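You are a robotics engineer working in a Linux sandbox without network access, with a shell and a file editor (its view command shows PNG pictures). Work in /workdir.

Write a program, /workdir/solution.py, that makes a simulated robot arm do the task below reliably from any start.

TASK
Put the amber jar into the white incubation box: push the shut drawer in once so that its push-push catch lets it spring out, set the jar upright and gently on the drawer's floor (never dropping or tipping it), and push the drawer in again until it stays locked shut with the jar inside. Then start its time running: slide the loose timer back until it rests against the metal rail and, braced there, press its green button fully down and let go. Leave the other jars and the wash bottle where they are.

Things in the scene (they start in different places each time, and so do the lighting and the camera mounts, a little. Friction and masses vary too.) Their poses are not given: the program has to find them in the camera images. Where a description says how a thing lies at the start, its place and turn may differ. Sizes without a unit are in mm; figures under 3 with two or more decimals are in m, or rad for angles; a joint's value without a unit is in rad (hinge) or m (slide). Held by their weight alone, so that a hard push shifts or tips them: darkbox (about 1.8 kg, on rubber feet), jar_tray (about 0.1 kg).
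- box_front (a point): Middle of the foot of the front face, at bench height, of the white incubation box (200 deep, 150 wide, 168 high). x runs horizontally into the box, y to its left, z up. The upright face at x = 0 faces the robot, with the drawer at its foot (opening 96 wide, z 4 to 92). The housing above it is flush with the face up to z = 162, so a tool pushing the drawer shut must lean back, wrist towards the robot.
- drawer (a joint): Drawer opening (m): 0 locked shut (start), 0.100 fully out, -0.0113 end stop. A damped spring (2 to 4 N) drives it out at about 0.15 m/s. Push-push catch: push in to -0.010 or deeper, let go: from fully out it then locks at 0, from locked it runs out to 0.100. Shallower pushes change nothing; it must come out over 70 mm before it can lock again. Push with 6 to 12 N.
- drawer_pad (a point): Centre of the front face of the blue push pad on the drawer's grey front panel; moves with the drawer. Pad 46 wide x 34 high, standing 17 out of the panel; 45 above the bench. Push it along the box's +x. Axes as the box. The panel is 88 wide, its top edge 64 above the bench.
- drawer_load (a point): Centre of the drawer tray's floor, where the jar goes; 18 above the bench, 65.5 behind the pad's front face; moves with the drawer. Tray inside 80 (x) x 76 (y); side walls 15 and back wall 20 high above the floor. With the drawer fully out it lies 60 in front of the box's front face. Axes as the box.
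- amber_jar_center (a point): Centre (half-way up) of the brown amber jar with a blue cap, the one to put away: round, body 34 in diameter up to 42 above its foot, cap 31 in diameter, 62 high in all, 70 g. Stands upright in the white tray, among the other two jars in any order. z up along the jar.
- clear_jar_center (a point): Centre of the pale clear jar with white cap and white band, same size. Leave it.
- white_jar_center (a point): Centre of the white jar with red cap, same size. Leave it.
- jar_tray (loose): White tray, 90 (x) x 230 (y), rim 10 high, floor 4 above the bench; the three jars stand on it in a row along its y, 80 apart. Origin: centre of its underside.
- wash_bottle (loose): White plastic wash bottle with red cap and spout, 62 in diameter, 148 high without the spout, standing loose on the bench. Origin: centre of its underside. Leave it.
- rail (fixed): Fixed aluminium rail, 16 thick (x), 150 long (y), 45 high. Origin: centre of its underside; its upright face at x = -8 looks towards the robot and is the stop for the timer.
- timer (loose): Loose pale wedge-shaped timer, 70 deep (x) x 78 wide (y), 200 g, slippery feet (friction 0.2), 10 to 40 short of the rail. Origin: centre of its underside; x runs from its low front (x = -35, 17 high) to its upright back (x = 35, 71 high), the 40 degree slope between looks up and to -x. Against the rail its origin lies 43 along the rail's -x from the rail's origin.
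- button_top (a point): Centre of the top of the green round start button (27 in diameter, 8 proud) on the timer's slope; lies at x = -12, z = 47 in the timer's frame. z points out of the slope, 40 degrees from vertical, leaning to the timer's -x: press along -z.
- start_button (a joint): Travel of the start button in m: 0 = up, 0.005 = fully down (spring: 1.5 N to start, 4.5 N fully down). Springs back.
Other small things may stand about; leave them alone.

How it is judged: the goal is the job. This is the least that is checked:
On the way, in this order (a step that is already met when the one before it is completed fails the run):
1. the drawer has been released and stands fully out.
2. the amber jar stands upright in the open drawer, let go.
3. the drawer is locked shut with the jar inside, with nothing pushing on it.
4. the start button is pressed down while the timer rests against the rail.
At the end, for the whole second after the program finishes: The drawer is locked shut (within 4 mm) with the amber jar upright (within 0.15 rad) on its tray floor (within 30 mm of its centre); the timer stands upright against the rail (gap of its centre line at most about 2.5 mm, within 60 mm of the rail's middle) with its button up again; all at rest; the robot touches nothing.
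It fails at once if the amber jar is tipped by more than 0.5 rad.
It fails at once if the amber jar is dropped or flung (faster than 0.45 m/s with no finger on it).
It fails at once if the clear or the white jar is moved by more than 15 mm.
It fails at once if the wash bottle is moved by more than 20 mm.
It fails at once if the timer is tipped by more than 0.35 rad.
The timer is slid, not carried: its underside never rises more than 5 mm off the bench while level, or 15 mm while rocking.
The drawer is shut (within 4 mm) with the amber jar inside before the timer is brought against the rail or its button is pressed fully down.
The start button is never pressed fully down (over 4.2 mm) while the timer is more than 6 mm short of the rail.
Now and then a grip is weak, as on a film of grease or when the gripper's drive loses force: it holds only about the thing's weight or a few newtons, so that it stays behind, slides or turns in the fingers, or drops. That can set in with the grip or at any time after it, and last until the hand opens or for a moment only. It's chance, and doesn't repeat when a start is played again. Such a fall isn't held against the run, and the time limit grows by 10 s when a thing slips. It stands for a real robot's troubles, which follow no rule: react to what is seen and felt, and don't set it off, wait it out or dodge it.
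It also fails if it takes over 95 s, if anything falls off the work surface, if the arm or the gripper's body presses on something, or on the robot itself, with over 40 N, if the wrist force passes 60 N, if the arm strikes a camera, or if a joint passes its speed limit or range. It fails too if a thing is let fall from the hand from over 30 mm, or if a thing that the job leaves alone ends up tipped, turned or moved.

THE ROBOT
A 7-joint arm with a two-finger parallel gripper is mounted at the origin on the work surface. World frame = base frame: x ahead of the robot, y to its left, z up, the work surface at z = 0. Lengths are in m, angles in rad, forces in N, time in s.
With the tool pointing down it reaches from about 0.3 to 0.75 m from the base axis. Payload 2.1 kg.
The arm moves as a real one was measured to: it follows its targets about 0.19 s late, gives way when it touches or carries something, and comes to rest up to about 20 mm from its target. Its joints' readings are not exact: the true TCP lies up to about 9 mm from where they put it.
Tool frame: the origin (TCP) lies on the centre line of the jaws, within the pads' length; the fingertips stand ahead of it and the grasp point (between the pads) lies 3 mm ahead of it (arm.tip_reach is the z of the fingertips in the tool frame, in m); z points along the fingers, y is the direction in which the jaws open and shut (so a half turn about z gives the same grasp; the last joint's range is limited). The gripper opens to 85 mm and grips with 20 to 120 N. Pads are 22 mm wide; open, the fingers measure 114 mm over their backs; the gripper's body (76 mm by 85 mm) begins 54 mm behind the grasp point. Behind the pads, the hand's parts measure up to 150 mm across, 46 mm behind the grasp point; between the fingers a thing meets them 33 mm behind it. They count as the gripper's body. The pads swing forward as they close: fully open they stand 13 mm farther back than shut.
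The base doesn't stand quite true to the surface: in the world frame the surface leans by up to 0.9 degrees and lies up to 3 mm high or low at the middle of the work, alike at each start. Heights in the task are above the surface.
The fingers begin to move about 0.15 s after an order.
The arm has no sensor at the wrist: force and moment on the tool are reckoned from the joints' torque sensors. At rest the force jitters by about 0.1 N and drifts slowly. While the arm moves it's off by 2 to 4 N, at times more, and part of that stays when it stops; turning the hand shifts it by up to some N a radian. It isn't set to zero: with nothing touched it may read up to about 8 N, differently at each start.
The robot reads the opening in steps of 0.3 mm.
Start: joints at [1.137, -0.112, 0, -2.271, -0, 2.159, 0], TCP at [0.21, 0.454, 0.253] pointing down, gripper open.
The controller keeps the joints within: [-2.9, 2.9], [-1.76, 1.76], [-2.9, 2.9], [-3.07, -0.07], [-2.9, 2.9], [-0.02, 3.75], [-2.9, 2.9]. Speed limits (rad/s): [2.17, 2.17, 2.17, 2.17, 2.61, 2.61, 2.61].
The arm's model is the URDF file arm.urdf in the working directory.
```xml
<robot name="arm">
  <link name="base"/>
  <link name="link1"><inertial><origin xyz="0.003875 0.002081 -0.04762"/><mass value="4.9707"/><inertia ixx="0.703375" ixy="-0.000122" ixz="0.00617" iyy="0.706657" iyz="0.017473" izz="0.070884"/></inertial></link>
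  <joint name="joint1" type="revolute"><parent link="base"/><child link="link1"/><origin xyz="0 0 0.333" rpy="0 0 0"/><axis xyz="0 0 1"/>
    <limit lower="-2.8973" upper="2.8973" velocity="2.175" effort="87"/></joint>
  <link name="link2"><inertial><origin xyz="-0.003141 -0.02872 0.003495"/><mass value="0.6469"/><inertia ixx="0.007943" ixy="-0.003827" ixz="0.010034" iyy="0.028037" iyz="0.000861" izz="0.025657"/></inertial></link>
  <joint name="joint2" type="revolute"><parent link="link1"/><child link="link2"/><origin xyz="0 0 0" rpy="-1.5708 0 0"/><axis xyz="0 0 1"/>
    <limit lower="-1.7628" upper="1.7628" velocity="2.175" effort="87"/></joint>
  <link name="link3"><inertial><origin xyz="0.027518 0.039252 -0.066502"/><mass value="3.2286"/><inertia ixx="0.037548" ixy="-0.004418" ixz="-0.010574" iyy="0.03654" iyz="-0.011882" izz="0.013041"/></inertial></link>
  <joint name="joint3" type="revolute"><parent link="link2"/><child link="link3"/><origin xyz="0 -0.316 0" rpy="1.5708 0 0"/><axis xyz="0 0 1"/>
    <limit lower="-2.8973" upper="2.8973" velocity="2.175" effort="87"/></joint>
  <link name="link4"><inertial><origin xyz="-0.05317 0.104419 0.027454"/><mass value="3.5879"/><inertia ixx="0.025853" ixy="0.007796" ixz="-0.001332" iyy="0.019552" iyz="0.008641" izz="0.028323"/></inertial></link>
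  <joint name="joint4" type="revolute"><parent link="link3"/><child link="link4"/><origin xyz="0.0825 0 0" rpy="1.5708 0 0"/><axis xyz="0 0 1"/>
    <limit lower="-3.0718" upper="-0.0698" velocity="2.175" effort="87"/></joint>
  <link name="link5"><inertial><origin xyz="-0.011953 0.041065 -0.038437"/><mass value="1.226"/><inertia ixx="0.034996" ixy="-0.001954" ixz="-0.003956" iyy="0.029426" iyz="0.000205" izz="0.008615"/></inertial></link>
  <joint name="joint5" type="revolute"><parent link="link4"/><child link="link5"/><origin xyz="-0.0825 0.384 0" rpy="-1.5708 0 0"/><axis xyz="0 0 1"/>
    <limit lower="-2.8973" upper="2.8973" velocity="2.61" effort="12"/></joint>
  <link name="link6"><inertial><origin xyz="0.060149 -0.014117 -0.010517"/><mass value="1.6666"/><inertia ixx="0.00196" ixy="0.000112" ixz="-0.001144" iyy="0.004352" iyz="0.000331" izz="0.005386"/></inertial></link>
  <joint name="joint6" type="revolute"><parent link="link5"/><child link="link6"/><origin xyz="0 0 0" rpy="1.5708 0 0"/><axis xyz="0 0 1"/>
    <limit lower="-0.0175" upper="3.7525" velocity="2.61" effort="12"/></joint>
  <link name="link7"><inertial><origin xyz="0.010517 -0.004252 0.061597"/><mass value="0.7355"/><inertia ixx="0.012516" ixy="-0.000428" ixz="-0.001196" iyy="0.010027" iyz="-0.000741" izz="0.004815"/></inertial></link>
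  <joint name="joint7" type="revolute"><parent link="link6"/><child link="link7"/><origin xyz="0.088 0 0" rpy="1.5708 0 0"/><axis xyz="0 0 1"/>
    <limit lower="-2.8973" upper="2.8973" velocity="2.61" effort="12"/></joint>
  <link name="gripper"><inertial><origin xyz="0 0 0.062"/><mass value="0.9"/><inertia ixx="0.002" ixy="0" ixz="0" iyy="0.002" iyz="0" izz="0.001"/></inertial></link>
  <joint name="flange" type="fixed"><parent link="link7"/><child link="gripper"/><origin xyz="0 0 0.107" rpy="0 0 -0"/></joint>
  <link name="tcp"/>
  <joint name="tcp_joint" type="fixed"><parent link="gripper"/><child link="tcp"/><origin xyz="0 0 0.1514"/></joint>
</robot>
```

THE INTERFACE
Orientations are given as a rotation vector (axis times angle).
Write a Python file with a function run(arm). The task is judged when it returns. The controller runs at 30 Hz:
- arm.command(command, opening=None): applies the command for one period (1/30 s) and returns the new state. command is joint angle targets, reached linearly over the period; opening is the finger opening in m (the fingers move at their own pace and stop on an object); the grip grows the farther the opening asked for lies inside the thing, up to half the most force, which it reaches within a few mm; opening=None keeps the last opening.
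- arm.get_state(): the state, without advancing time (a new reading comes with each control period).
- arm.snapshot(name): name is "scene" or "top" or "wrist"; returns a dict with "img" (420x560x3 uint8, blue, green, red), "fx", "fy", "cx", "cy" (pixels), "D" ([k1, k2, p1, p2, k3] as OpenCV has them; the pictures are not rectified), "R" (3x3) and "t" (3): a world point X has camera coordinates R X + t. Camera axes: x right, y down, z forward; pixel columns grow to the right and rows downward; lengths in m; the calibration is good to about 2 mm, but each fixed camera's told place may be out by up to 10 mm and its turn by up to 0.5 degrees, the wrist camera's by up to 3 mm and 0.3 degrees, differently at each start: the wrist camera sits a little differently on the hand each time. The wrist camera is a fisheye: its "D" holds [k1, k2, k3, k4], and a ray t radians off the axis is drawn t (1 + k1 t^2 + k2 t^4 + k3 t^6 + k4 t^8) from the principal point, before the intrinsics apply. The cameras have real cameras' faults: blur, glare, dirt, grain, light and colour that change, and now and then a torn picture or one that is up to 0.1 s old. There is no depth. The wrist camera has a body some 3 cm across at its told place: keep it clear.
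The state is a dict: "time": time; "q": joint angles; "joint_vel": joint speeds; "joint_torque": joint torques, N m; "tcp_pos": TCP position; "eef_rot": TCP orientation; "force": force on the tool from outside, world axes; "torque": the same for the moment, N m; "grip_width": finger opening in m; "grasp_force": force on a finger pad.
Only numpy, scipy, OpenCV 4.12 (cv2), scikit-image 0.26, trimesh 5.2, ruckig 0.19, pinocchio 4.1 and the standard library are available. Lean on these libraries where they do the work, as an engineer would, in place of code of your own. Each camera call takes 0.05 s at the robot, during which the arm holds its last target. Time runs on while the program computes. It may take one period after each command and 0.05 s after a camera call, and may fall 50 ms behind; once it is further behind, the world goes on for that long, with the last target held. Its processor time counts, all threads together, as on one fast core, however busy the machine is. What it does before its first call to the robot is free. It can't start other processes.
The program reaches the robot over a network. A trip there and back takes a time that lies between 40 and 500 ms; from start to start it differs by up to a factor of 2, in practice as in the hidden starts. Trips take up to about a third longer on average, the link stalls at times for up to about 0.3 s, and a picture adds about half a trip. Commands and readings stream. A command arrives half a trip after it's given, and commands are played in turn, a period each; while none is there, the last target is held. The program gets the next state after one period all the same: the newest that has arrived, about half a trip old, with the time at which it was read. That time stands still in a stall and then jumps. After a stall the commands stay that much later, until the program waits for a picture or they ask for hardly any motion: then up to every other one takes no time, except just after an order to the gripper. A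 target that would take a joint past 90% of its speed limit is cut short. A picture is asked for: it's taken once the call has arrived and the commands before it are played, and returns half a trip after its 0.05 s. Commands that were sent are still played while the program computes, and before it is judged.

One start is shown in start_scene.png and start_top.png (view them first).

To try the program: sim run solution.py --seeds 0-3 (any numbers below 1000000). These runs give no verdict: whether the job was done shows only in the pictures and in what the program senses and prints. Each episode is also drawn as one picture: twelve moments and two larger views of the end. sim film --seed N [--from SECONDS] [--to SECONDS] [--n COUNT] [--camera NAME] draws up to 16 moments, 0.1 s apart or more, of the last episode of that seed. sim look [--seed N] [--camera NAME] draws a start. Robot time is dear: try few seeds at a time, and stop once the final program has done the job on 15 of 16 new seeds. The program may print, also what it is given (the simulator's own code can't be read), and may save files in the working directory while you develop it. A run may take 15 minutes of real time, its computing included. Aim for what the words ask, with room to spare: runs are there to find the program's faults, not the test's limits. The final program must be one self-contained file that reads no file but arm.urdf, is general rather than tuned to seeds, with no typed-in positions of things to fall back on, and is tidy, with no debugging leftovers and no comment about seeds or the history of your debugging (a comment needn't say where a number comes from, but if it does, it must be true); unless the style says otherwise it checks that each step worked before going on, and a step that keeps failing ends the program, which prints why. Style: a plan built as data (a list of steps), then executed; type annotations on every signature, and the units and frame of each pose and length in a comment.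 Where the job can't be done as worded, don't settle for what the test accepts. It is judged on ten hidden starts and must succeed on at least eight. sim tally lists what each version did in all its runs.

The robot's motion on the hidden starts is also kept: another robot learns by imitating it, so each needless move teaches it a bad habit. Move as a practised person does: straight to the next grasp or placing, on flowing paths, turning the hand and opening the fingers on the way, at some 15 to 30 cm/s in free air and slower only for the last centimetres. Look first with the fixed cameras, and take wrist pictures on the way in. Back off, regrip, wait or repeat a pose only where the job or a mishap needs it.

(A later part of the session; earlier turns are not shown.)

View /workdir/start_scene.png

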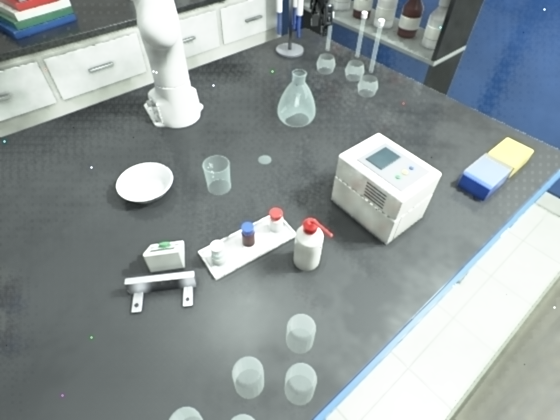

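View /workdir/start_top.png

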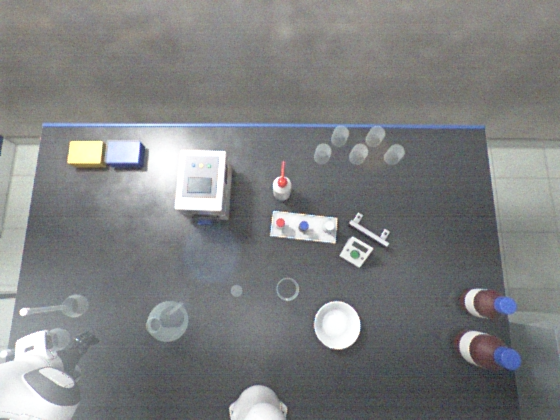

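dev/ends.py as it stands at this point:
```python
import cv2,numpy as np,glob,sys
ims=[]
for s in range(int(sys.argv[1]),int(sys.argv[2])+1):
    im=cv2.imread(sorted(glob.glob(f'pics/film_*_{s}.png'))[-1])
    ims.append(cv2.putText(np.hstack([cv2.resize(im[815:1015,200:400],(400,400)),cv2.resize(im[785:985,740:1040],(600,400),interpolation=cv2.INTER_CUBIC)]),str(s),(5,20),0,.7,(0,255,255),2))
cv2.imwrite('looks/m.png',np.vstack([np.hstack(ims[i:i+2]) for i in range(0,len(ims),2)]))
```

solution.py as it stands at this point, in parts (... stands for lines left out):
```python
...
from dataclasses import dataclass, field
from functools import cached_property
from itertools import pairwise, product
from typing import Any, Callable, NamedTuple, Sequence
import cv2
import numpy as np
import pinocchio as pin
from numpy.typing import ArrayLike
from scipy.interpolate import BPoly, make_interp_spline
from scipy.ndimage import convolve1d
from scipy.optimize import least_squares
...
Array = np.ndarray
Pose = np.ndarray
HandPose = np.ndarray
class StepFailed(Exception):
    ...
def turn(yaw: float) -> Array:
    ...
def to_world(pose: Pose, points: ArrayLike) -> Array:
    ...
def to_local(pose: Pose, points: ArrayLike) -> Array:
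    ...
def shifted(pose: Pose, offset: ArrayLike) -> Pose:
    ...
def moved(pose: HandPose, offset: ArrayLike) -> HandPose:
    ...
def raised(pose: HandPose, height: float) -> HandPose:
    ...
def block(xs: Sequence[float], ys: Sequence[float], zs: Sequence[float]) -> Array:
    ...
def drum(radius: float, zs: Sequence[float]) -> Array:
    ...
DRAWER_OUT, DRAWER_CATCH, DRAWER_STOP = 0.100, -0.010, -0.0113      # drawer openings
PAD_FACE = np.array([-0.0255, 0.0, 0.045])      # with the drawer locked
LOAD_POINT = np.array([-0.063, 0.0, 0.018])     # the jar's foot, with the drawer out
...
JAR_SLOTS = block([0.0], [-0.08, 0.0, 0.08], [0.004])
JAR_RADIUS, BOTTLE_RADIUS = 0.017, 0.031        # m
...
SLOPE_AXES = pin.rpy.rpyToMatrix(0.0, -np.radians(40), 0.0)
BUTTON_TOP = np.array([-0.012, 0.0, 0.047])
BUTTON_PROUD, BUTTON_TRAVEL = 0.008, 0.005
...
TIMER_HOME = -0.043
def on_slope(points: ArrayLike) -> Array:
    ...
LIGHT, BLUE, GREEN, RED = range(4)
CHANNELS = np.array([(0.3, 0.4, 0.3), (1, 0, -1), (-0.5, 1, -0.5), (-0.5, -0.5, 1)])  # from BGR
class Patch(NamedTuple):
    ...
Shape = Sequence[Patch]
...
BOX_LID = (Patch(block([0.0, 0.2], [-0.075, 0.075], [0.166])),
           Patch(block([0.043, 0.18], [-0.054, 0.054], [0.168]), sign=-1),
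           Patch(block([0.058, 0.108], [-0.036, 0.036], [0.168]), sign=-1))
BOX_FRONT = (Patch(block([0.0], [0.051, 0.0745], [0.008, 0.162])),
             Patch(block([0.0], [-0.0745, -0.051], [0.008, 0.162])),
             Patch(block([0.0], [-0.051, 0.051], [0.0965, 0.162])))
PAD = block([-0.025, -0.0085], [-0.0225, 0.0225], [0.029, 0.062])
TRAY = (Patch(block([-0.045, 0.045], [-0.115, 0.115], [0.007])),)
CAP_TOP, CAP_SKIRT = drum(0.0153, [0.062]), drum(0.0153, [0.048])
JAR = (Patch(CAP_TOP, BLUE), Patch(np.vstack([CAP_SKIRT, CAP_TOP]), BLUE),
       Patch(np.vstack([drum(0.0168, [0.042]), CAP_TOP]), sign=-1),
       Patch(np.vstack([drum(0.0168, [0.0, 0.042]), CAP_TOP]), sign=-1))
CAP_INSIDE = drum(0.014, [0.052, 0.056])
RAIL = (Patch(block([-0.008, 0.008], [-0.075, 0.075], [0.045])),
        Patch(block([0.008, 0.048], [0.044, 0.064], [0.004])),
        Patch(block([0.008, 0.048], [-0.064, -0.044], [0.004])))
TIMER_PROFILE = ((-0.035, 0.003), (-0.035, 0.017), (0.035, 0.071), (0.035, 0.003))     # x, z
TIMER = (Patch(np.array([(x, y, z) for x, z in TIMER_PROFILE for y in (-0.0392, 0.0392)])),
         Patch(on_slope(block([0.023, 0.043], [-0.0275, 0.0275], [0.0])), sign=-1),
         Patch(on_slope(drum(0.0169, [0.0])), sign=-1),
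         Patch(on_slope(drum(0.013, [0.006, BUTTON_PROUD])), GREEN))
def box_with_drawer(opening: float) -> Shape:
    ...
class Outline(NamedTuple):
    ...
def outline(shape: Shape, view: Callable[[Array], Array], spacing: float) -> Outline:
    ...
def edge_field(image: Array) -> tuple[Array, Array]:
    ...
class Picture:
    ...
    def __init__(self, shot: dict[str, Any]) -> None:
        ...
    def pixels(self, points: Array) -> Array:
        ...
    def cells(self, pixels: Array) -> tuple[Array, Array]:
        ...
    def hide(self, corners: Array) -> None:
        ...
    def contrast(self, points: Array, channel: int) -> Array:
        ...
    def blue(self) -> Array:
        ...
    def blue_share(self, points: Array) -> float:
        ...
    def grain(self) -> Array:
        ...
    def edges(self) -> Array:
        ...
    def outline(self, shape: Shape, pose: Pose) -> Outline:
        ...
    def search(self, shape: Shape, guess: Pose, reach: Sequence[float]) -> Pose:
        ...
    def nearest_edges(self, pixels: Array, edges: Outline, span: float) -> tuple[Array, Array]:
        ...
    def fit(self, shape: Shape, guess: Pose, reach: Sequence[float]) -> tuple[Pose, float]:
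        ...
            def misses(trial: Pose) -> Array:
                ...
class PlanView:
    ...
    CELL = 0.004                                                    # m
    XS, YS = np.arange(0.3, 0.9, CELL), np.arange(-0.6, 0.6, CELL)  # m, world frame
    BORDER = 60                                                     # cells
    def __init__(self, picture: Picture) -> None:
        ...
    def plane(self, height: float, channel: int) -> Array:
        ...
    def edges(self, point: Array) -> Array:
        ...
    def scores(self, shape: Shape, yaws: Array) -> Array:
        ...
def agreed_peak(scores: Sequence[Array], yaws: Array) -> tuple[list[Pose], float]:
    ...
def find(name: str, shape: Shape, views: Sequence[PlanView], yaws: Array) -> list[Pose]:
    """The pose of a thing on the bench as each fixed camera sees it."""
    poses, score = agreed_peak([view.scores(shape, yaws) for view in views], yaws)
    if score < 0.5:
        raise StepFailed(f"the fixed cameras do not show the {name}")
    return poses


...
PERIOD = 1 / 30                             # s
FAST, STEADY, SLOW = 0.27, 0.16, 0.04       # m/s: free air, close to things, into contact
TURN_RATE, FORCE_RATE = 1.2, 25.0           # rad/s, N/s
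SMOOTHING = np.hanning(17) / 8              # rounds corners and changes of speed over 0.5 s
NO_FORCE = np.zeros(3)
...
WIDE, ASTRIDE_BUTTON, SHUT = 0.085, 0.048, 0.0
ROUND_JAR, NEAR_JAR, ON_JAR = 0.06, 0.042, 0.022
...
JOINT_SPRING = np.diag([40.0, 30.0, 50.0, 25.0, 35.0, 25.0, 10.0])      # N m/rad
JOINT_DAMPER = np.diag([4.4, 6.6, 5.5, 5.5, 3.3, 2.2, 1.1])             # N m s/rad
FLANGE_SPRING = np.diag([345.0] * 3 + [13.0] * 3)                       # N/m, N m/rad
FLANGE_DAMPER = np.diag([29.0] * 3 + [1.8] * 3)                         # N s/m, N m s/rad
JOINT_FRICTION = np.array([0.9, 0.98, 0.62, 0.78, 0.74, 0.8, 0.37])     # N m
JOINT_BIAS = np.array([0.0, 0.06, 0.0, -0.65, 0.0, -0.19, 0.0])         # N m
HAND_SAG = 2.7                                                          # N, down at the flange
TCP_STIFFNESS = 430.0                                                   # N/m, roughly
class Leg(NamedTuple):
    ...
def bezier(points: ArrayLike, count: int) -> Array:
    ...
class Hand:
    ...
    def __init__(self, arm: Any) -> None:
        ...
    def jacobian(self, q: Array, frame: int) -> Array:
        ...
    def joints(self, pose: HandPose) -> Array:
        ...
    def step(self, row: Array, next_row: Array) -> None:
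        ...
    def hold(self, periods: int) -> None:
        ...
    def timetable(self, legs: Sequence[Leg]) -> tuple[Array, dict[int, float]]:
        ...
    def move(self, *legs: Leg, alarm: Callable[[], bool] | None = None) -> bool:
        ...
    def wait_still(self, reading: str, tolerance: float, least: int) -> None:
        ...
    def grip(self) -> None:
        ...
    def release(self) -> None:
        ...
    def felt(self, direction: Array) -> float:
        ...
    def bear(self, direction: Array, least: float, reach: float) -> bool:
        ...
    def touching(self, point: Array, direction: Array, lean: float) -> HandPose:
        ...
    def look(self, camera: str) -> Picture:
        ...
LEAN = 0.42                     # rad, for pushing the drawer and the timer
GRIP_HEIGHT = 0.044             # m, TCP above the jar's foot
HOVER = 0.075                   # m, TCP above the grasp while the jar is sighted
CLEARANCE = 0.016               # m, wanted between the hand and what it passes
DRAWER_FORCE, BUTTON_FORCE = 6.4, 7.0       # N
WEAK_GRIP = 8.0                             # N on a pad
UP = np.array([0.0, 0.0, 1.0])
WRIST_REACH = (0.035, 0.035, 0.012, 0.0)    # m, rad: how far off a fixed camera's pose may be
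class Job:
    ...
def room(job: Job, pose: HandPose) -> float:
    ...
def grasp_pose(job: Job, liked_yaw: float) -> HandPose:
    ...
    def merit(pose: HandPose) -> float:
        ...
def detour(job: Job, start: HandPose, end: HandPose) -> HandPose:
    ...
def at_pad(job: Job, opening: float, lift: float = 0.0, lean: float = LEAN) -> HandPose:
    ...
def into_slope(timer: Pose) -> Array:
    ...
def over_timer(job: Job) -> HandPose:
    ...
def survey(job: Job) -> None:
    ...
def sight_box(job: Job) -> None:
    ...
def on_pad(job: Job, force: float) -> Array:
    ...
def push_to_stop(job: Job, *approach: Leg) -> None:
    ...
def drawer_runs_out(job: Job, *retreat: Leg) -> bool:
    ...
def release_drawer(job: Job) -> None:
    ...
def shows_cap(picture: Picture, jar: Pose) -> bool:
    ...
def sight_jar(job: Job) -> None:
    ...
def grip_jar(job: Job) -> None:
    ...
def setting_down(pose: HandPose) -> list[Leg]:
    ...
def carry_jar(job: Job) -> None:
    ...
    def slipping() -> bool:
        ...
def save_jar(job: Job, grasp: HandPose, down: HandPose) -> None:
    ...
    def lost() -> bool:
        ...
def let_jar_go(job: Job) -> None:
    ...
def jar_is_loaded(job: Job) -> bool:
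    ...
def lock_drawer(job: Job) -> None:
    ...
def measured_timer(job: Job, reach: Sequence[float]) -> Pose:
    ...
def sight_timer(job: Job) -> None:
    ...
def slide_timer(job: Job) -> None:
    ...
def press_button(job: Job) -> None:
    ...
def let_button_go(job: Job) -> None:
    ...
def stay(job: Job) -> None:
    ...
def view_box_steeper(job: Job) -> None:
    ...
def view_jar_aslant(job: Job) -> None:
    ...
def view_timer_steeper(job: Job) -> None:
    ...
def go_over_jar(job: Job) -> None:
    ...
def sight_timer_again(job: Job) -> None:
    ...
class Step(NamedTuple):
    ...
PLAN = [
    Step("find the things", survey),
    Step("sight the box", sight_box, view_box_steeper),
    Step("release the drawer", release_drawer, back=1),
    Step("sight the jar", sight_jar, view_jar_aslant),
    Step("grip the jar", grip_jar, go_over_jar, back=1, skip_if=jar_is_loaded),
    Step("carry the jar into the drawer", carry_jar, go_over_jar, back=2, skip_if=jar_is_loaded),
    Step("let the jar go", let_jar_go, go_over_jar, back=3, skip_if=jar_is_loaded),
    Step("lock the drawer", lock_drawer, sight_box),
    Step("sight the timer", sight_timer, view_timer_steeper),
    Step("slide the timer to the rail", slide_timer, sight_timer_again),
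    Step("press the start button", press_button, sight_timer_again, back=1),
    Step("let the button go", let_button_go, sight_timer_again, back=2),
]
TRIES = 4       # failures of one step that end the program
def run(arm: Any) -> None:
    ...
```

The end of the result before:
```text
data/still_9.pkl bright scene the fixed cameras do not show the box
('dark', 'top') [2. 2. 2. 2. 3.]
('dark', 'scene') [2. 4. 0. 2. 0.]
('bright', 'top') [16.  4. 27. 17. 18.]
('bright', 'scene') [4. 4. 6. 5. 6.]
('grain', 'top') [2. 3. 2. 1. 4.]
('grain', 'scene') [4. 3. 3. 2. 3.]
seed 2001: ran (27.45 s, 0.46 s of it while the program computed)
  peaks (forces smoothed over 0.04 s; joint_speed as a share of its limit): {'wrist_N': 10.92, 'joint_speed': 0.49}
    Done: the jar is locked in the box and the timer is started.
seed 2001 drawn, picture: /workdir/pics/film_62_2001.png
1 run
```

```bash
cd /workdir; sed -i 's/if score < 0.5:/if score < 0.4:/' solution.py; md5sum solution.py; for r in 3000-3003 3004-3007; do sim run solution.py --seeds $r | grep -v "printed\|drawn"; done; python3 dev/ends.py 3000 3007
```

View /workdir/looks/m.png

```text
69066059d11f0817c44b3c56739a738c  solution.py
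seed 3000: ran (28.89 s, 0.56 s of it while the program computed)
  peaks (forces smoothed over 0.04 s; joint_speed as a share of its limit): {'wrist_N': 13.41, 'joint_speed': 0.42}
    Done: the jar is locked in the box and the timer is started.
seed 3001: ran (26.8 s, 0.53 s of it while the program computed)
  peaks (forces smoothed over 0.04 s; joint_speed as a share of its limit): {'wrist_N': 12.9, 'joint_speed': 0.44}
    Done: the jar is locked in the box and the timer is started.
seed 3002: ran (27.51 s, 0.53 s of it while the program computed)
  peaks (forces smoothed over 0.04 s; joint_speed as a share of its limit): {'wrist_N': 13.41, 'joint_speed': 0.43}
    Done: the jar is locked in the box and the timer is started.
seed 3003: ran (27.93 s, 0.54 s of it while the program computed)
  peaks (forces smoothed over 0.04 s; joint_speed as a share of its limit): {'wrist_N': 12.99, 'joint_speed': 0.43}
    Done: the jar is locked in the box and the timer is started.
4 run
seed 3004: ran (28.2 s, 0.67 s of it while the program computed)
  peaks (forces smoothed over 0.04 s; joint_speed as a share of its limit): {'wrist_N': 12.66, 'joint_speed': 0.44}
    Done: the jar is locked in the box and the timer is started.
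seed 3005: ran (28.36 s, 0.44 s of it while the program computed)
  peaks (forces smoothed over 0.04 s; joint_speed as a share of its limit): {'wrist_N': 13.06, 'joint_speed': 0.42}
    Done: the jar is locked in the box and the timer is started.
seed 3006: ran (27.56 s, 0.43 s of it while the program computed)
  peaks (forces smoothed over 0.04 s; joint_speed as a share of its limit): {'wrist_N': 12.79, 'joint_speed': 0.43}
    Done: the jar is locked in the box and the timer is started.
seed 3007: ran (28.13 s, 0.5 s of it while the program computed)
  peaks (forces smoothed over 0.04 s; joint_speed as a share of its limit): {'wrist_N': 12.49, 'joint_speed': 0.46}
    Done: the jar is locked in the box and the timer is started.
4 run
```

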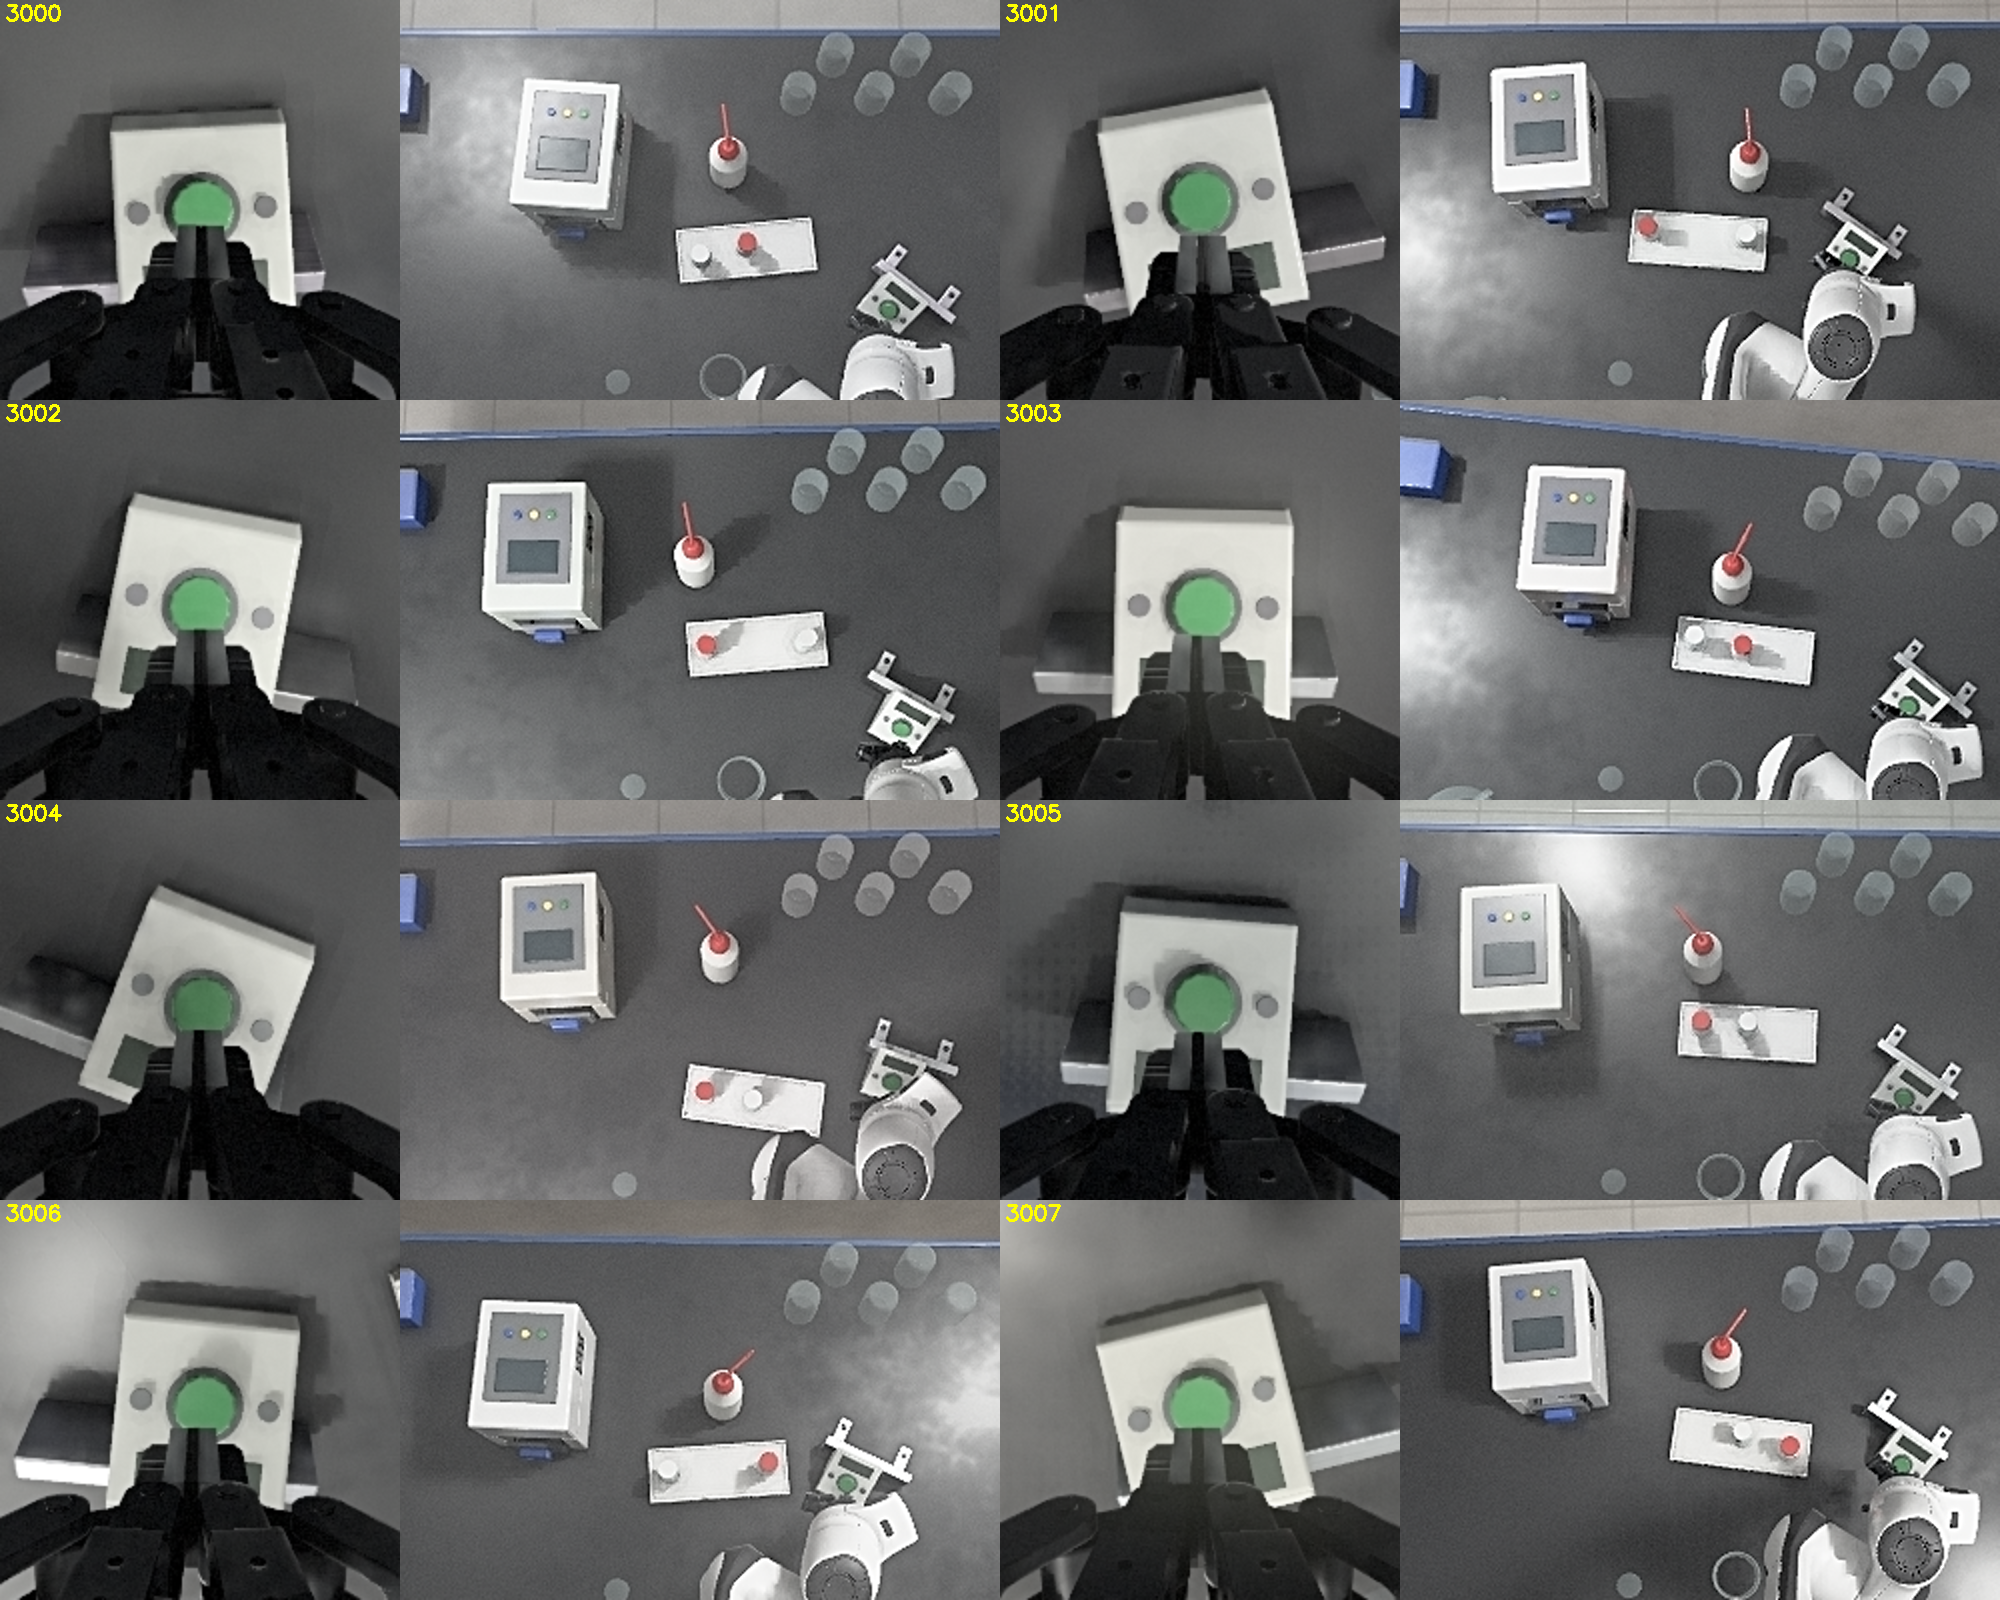

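```bash
cd /workdir; md5sum solution.py; for r in 3008-3011 3012-3015; do sim run solution.py --seeds $r | grep -v "printed\|drawn"; done; python3 dev/ends.py 3008 3015; p=$(sim film --seed 3003 --from 12.4 --to 17.8 --n 16 --camera wrist | awk '{print $2}'); cp $p looks/z.png
```

View /workdir/looks/m.png

View /workdir/looks/z.png

```text
69066059d11f0817c44b3c56739a738c  solution.py
seed 3008: ran (27.08 s, 0.49 s of it while the program computed)
  peaks (forces smoothed over 0.04 s; joint_speed as a share of its limit): {'wrist_N': 12.81, 'joint_speed': 0.48}
    Done: the jar is locked in the box and the timer is started.
seed 3009: ran (33.98 s, 0.56 s of it while the program computed)
  peaks (forces smoothed over 0.04 s; joint_speed as a share of its limit): {'wrist_N': 13.07, 'joint_speed': 0.45}
    Could not carry the jar into the drawer (try 1): the jar slipped in the fingers.
    Done: the jar is locked in the box and the timer is started.
seed 3010: ran (26.97 s, 0.48 s of it while the program computed)
  peaks (forces smoothed over 0.04 s; joint_speed as a share of its limit): {'wrist_N': 12.84, 'joint_speed': 0.39}
    Done: the jar is locked in the box and the timer is started.
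seed 3011: ran (28.06 s, 0.44 s of it while the program computed)
  peaks (forces smoothed over 0.04 s; joint_speed as a share of its limit): {'wrist_N': 12.83, 'joint_speed': 0.45}
    Done: the jar is locked in the box and the timer is started.
4 run
seed 3012: ran (28.22 s, 0.57 s of it while the program computed)
  peaks (forces smoothed over 0.04 s; joint_speed as a share of its limit): {'wrist_N': 12.49, 'joint_speed': 0.43}
    Done: the jar is locked in the box and the timer is started.
seed 3013: ran (27.56 s, 0.44 s of it while the program computed)
  peaks (forces smoothed over 0.04 s; joint_speed as a share of its limit): {'wrist_N': 13.22, 'joint_speed': 0.43}
    Done: the jar is locked in the box and the timer is started.
seed 3014: ran (27.72 s, 0.31 s of it while the program computed)
  peaks (forces smoothed over 0.04 s; joint_speed as a share of its limit): {'wrist_N': 12.85, 'joint_speed': 0.43}
    Done: the jar is locked in the box and the timer is started.
seed 3015: ran (25.64 s, 0.24 s of it while the program computed)
  peaks (forces smoothed over 0.04 s; joint_speed as a share of its limit): {'wrist_N': 12.56, 'joint_speed': 0.54}
    Done: the jar is locked in the box and the timer is started.
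4 run
```

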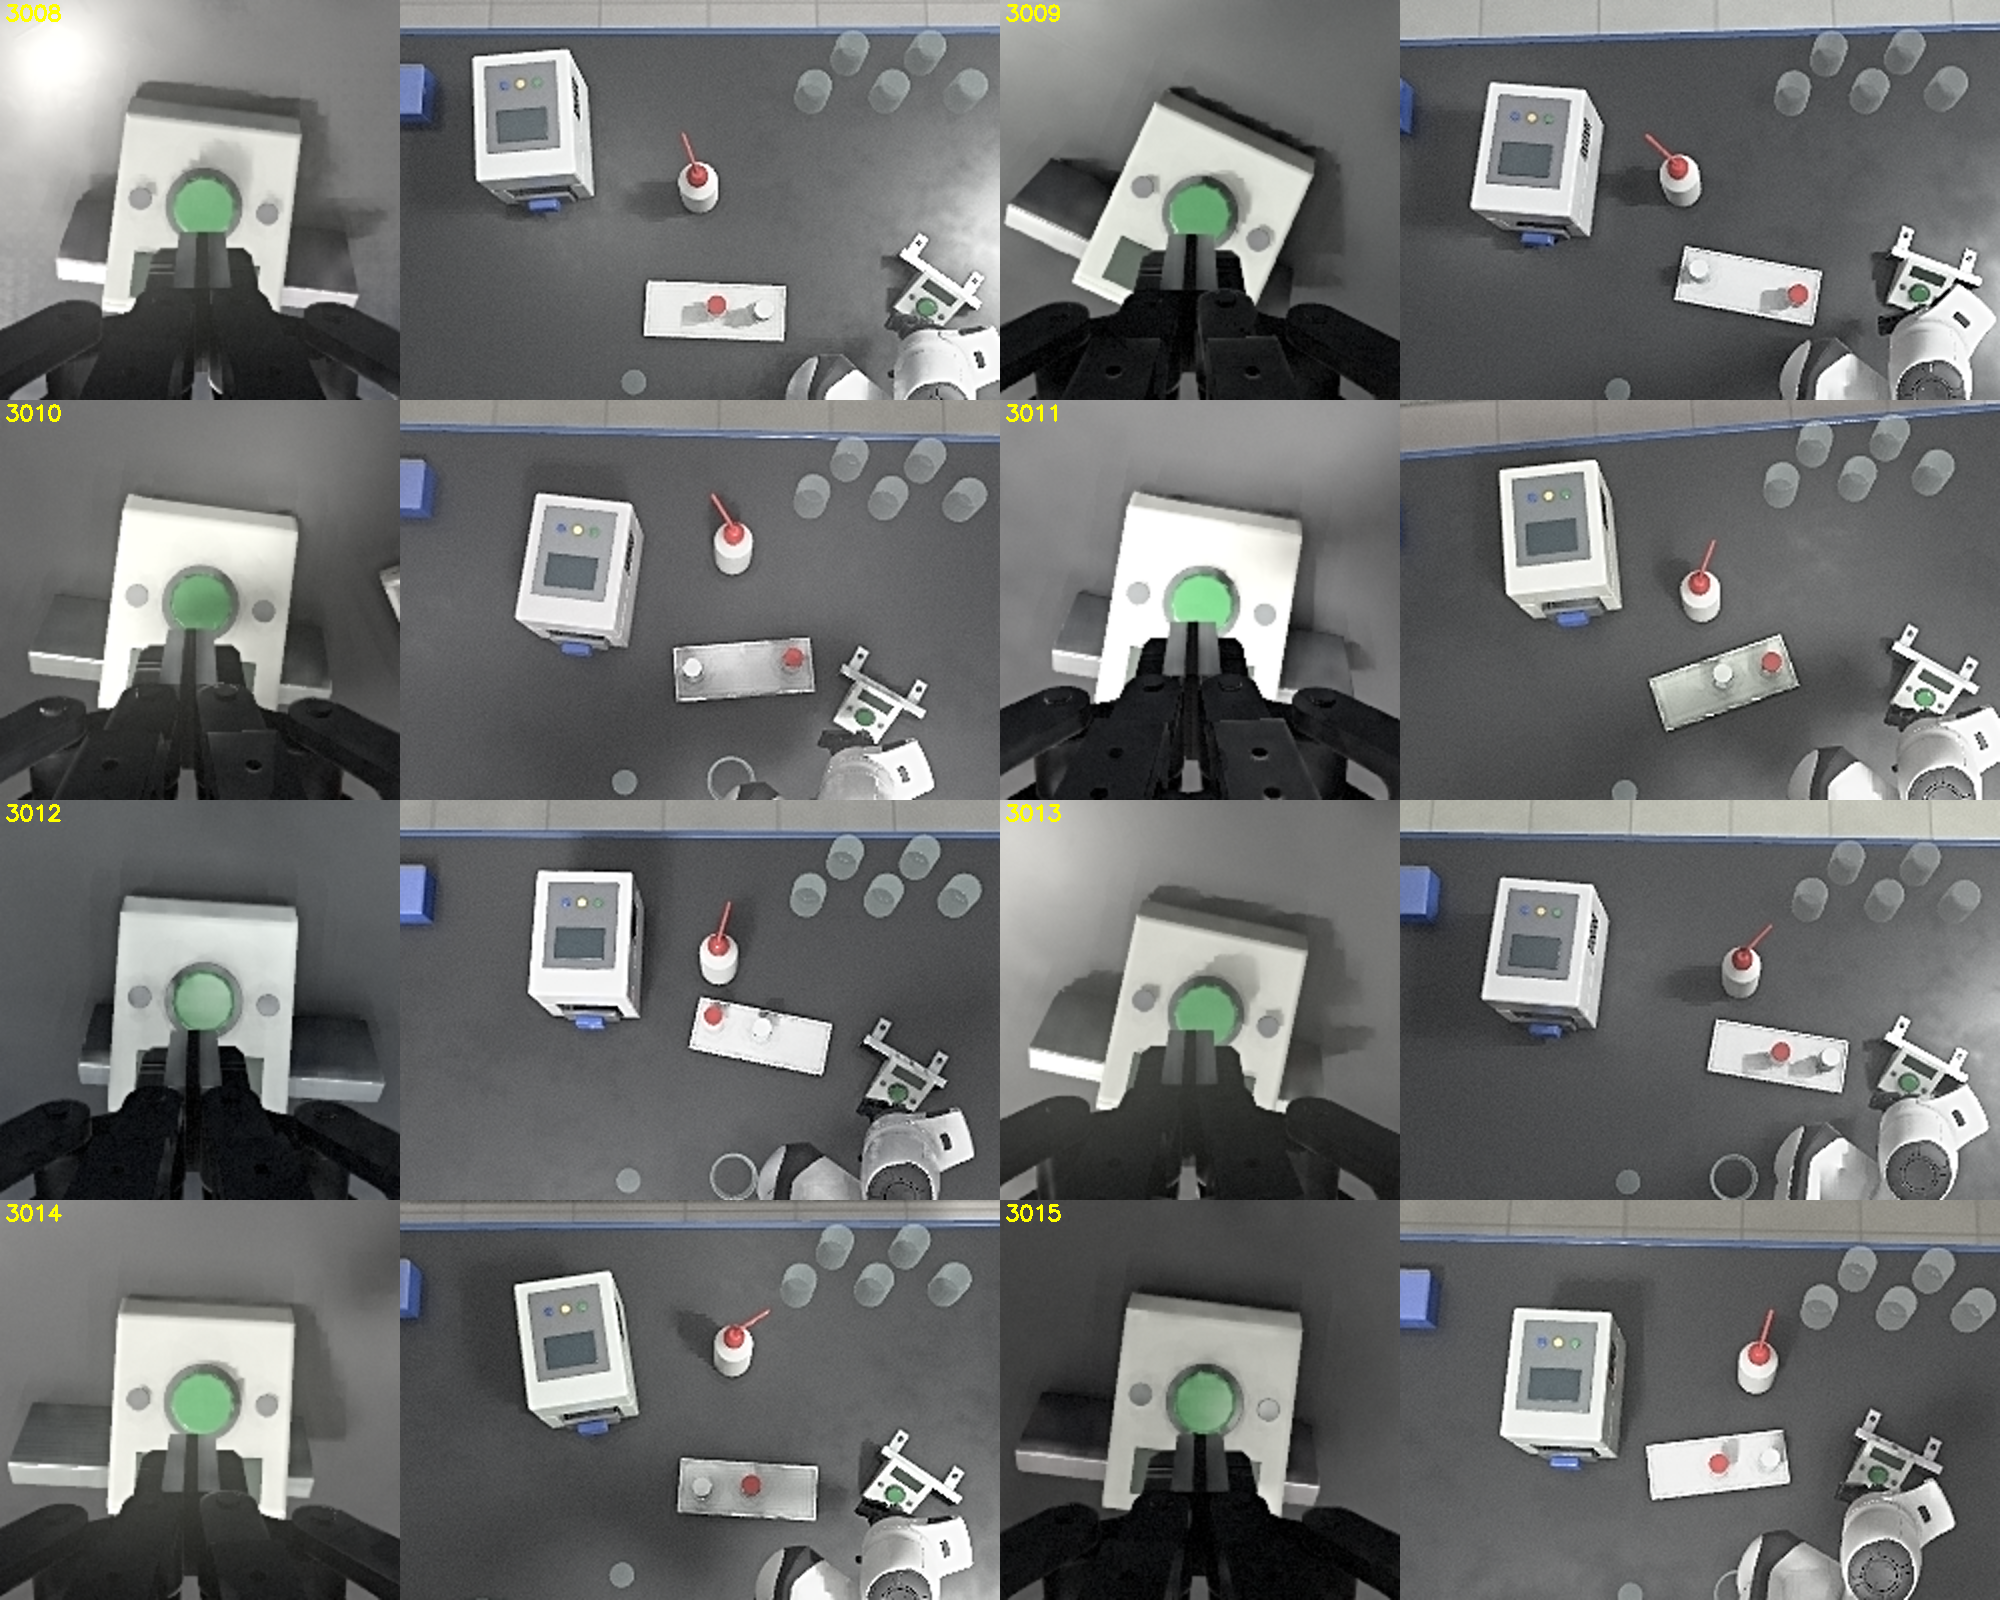

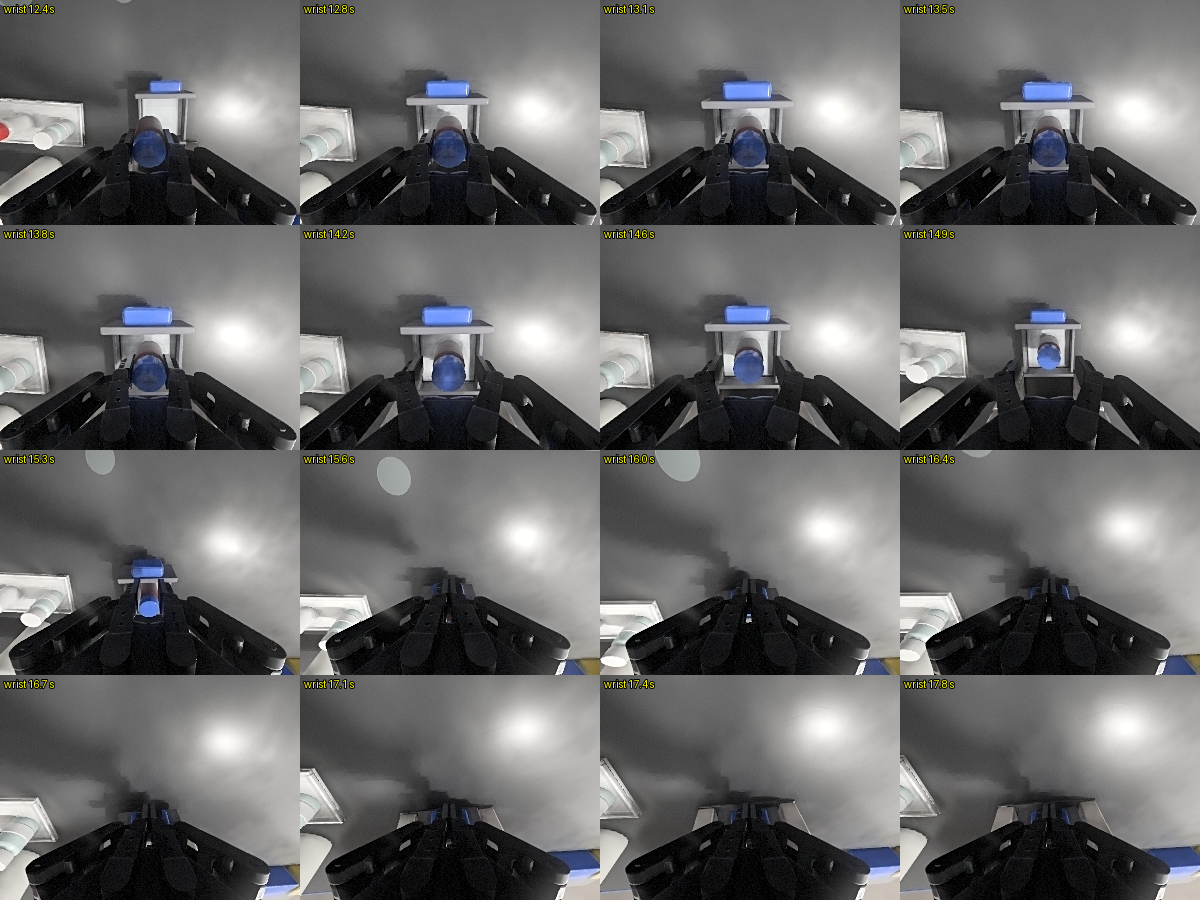

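```bash
cd /workdir; p=$(sim film --seed 3009 --from 10 --to 17.5 --n 16 --camera wrist | awk '{print $2}'); cp $p looks/z.png; sim tally | tail -8; md5sum solution.py; wc -l solution.py; grep -n -i "seed\|debug\|pickle\|open(" solution.py; python3 - <<'E'
import ast,re
s=open('/workdir/solution.py').read();t=ast.parse(s)
for n in ast.walk(t):
    if isinstance(n,ast.FunctionDef):
        if n.returns is None or any(a.annotation is None and a.arg!='self' for a in n.args.args+n.args.kwonlyargs): print('unannotated',n.name)
names={n.name for n in ast.walk(t) if isinstance(n,(ast.FunctionDef,ast.ClassDef))}|{n.id for n in ast.walk(t) if isinstance(n,ast.Name) and isinstance(n.ctx,ast.Store)}|{n.asname or n.name for n in ast.walk(t) if isinstance(n,ast.alias)}
print('unused',[n for n in names if len(re.findall(r'\b'+n+r'\b',s))<2])
E
```

View /workdir/looks/z.png

```text
version 10, dev/logged.py: 1 runs, on seeds 12; peak wrist force 13 N, highest fall 14 mm, largest shift of a thing to be left alone 1 mm
version 11, dev/logged.py: 1 runs, on seeds 11; peak wrist force 15 N, highest fall 0 mm, largest shift of a thing to be left alone 0 mm
version 12, solution.py: 4 runs, on seeds 1000-1003; peak wrist force 13 N, highest fall 0 mm, largest shift of a thing to be left alone 0 mm
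version 13, dev/logged.py: 1 runs, on seeds 1002; peak wrist force 13 N, highest fall 0 mm, largest shift of a thing to be left alone 0 mm
version 14, solution.py: 8 runs, on seeds 2000-2007; peak wrist force 14 N, highest fall 0 mm, largest shift of a thing to be left alone 0 mm
version 15, dev/logged.py: 1 runs, on seeds 2001; peak wrist force 2 N, highest fall 0 mm, largest shift of a thing to be left alone 0 mm
version 16, solution.py: 1 runs, on seeds 2001; peak wrist force 11 N, highest fall 0 mm, largest shift of a thing to be left alone 0 mm
version 17, solution.py as it stands: 16 runs, on seeds 3000-3015; peak wrist force 13 N, highest fall 0 mm, largest shift of a thing to be left alone 0 mm
69066059d11f0817c44b3c56739a738c  solution.py
996 solution.py
unused []
```

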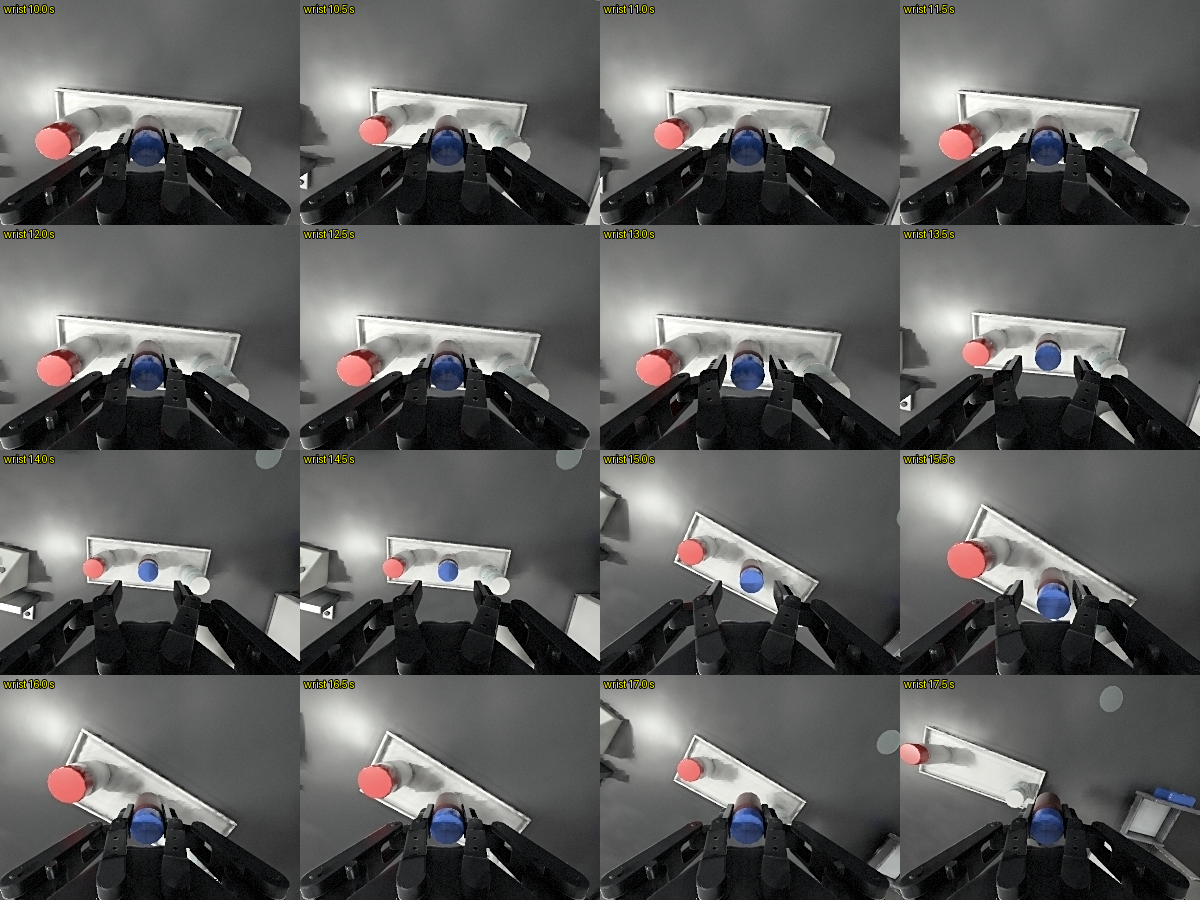

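```bash
cd /workdir; sim tally | head -10
```

```text
versions 1-5: 34 runs
version 6, dev/logged.py: 2 runs, on seeds 4-5; peak wrist force 13 N, highest fall 0 mm, largest shift of a thing to be left alone 0 mm
version 7, dev/logged.py: 4 runs, on seeds 0-3; peak wrist force 14 N, highest fall 0 mm, largest shift of a thing to be left alone 0 mm
version 8, dev/logged.py: 4 runs, on seeds 23-24,29,50; peak wrist force 14 N, highest fall 0 mm, largest shift of a thing to be left alone 0 mm
version 9, dev/logged.py: 1 runs, on seeds 13; peak wrist force 13 N, highest fall 0 mm, largest shift of a thing to be left alone 0 mm
version 10, dev/logged.py: 1 runs, on seeds 12; peak wrist force 13 N, highest fall 14 mm, largest shift of a thing to be left alone 1 mm
version 11, dev/logged.py: 1 runs, on seeds 11; peak wrist force 15 N, highest fall 0 mm, largest shift of a thing to be left alone 0 mm
version 12, solution.py: 4 runs, on seeds 1000-1003; peak wrist force 13 N, highest fall 0 mm, largest shift of a thing to be left alone 0 mm
version 13, dev/logged.py: 1 runs, on seeds 1002; peak wrist force 13 N, highest fall 0 mm, largest shift of a thing to be left alone 0 mm
version 14, solution.py: 8 runs, on seeds 2000-2007; peak wrist force 14 N, highest fall 0 mm, largest shift of a thing to be left alone 0 mm
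```

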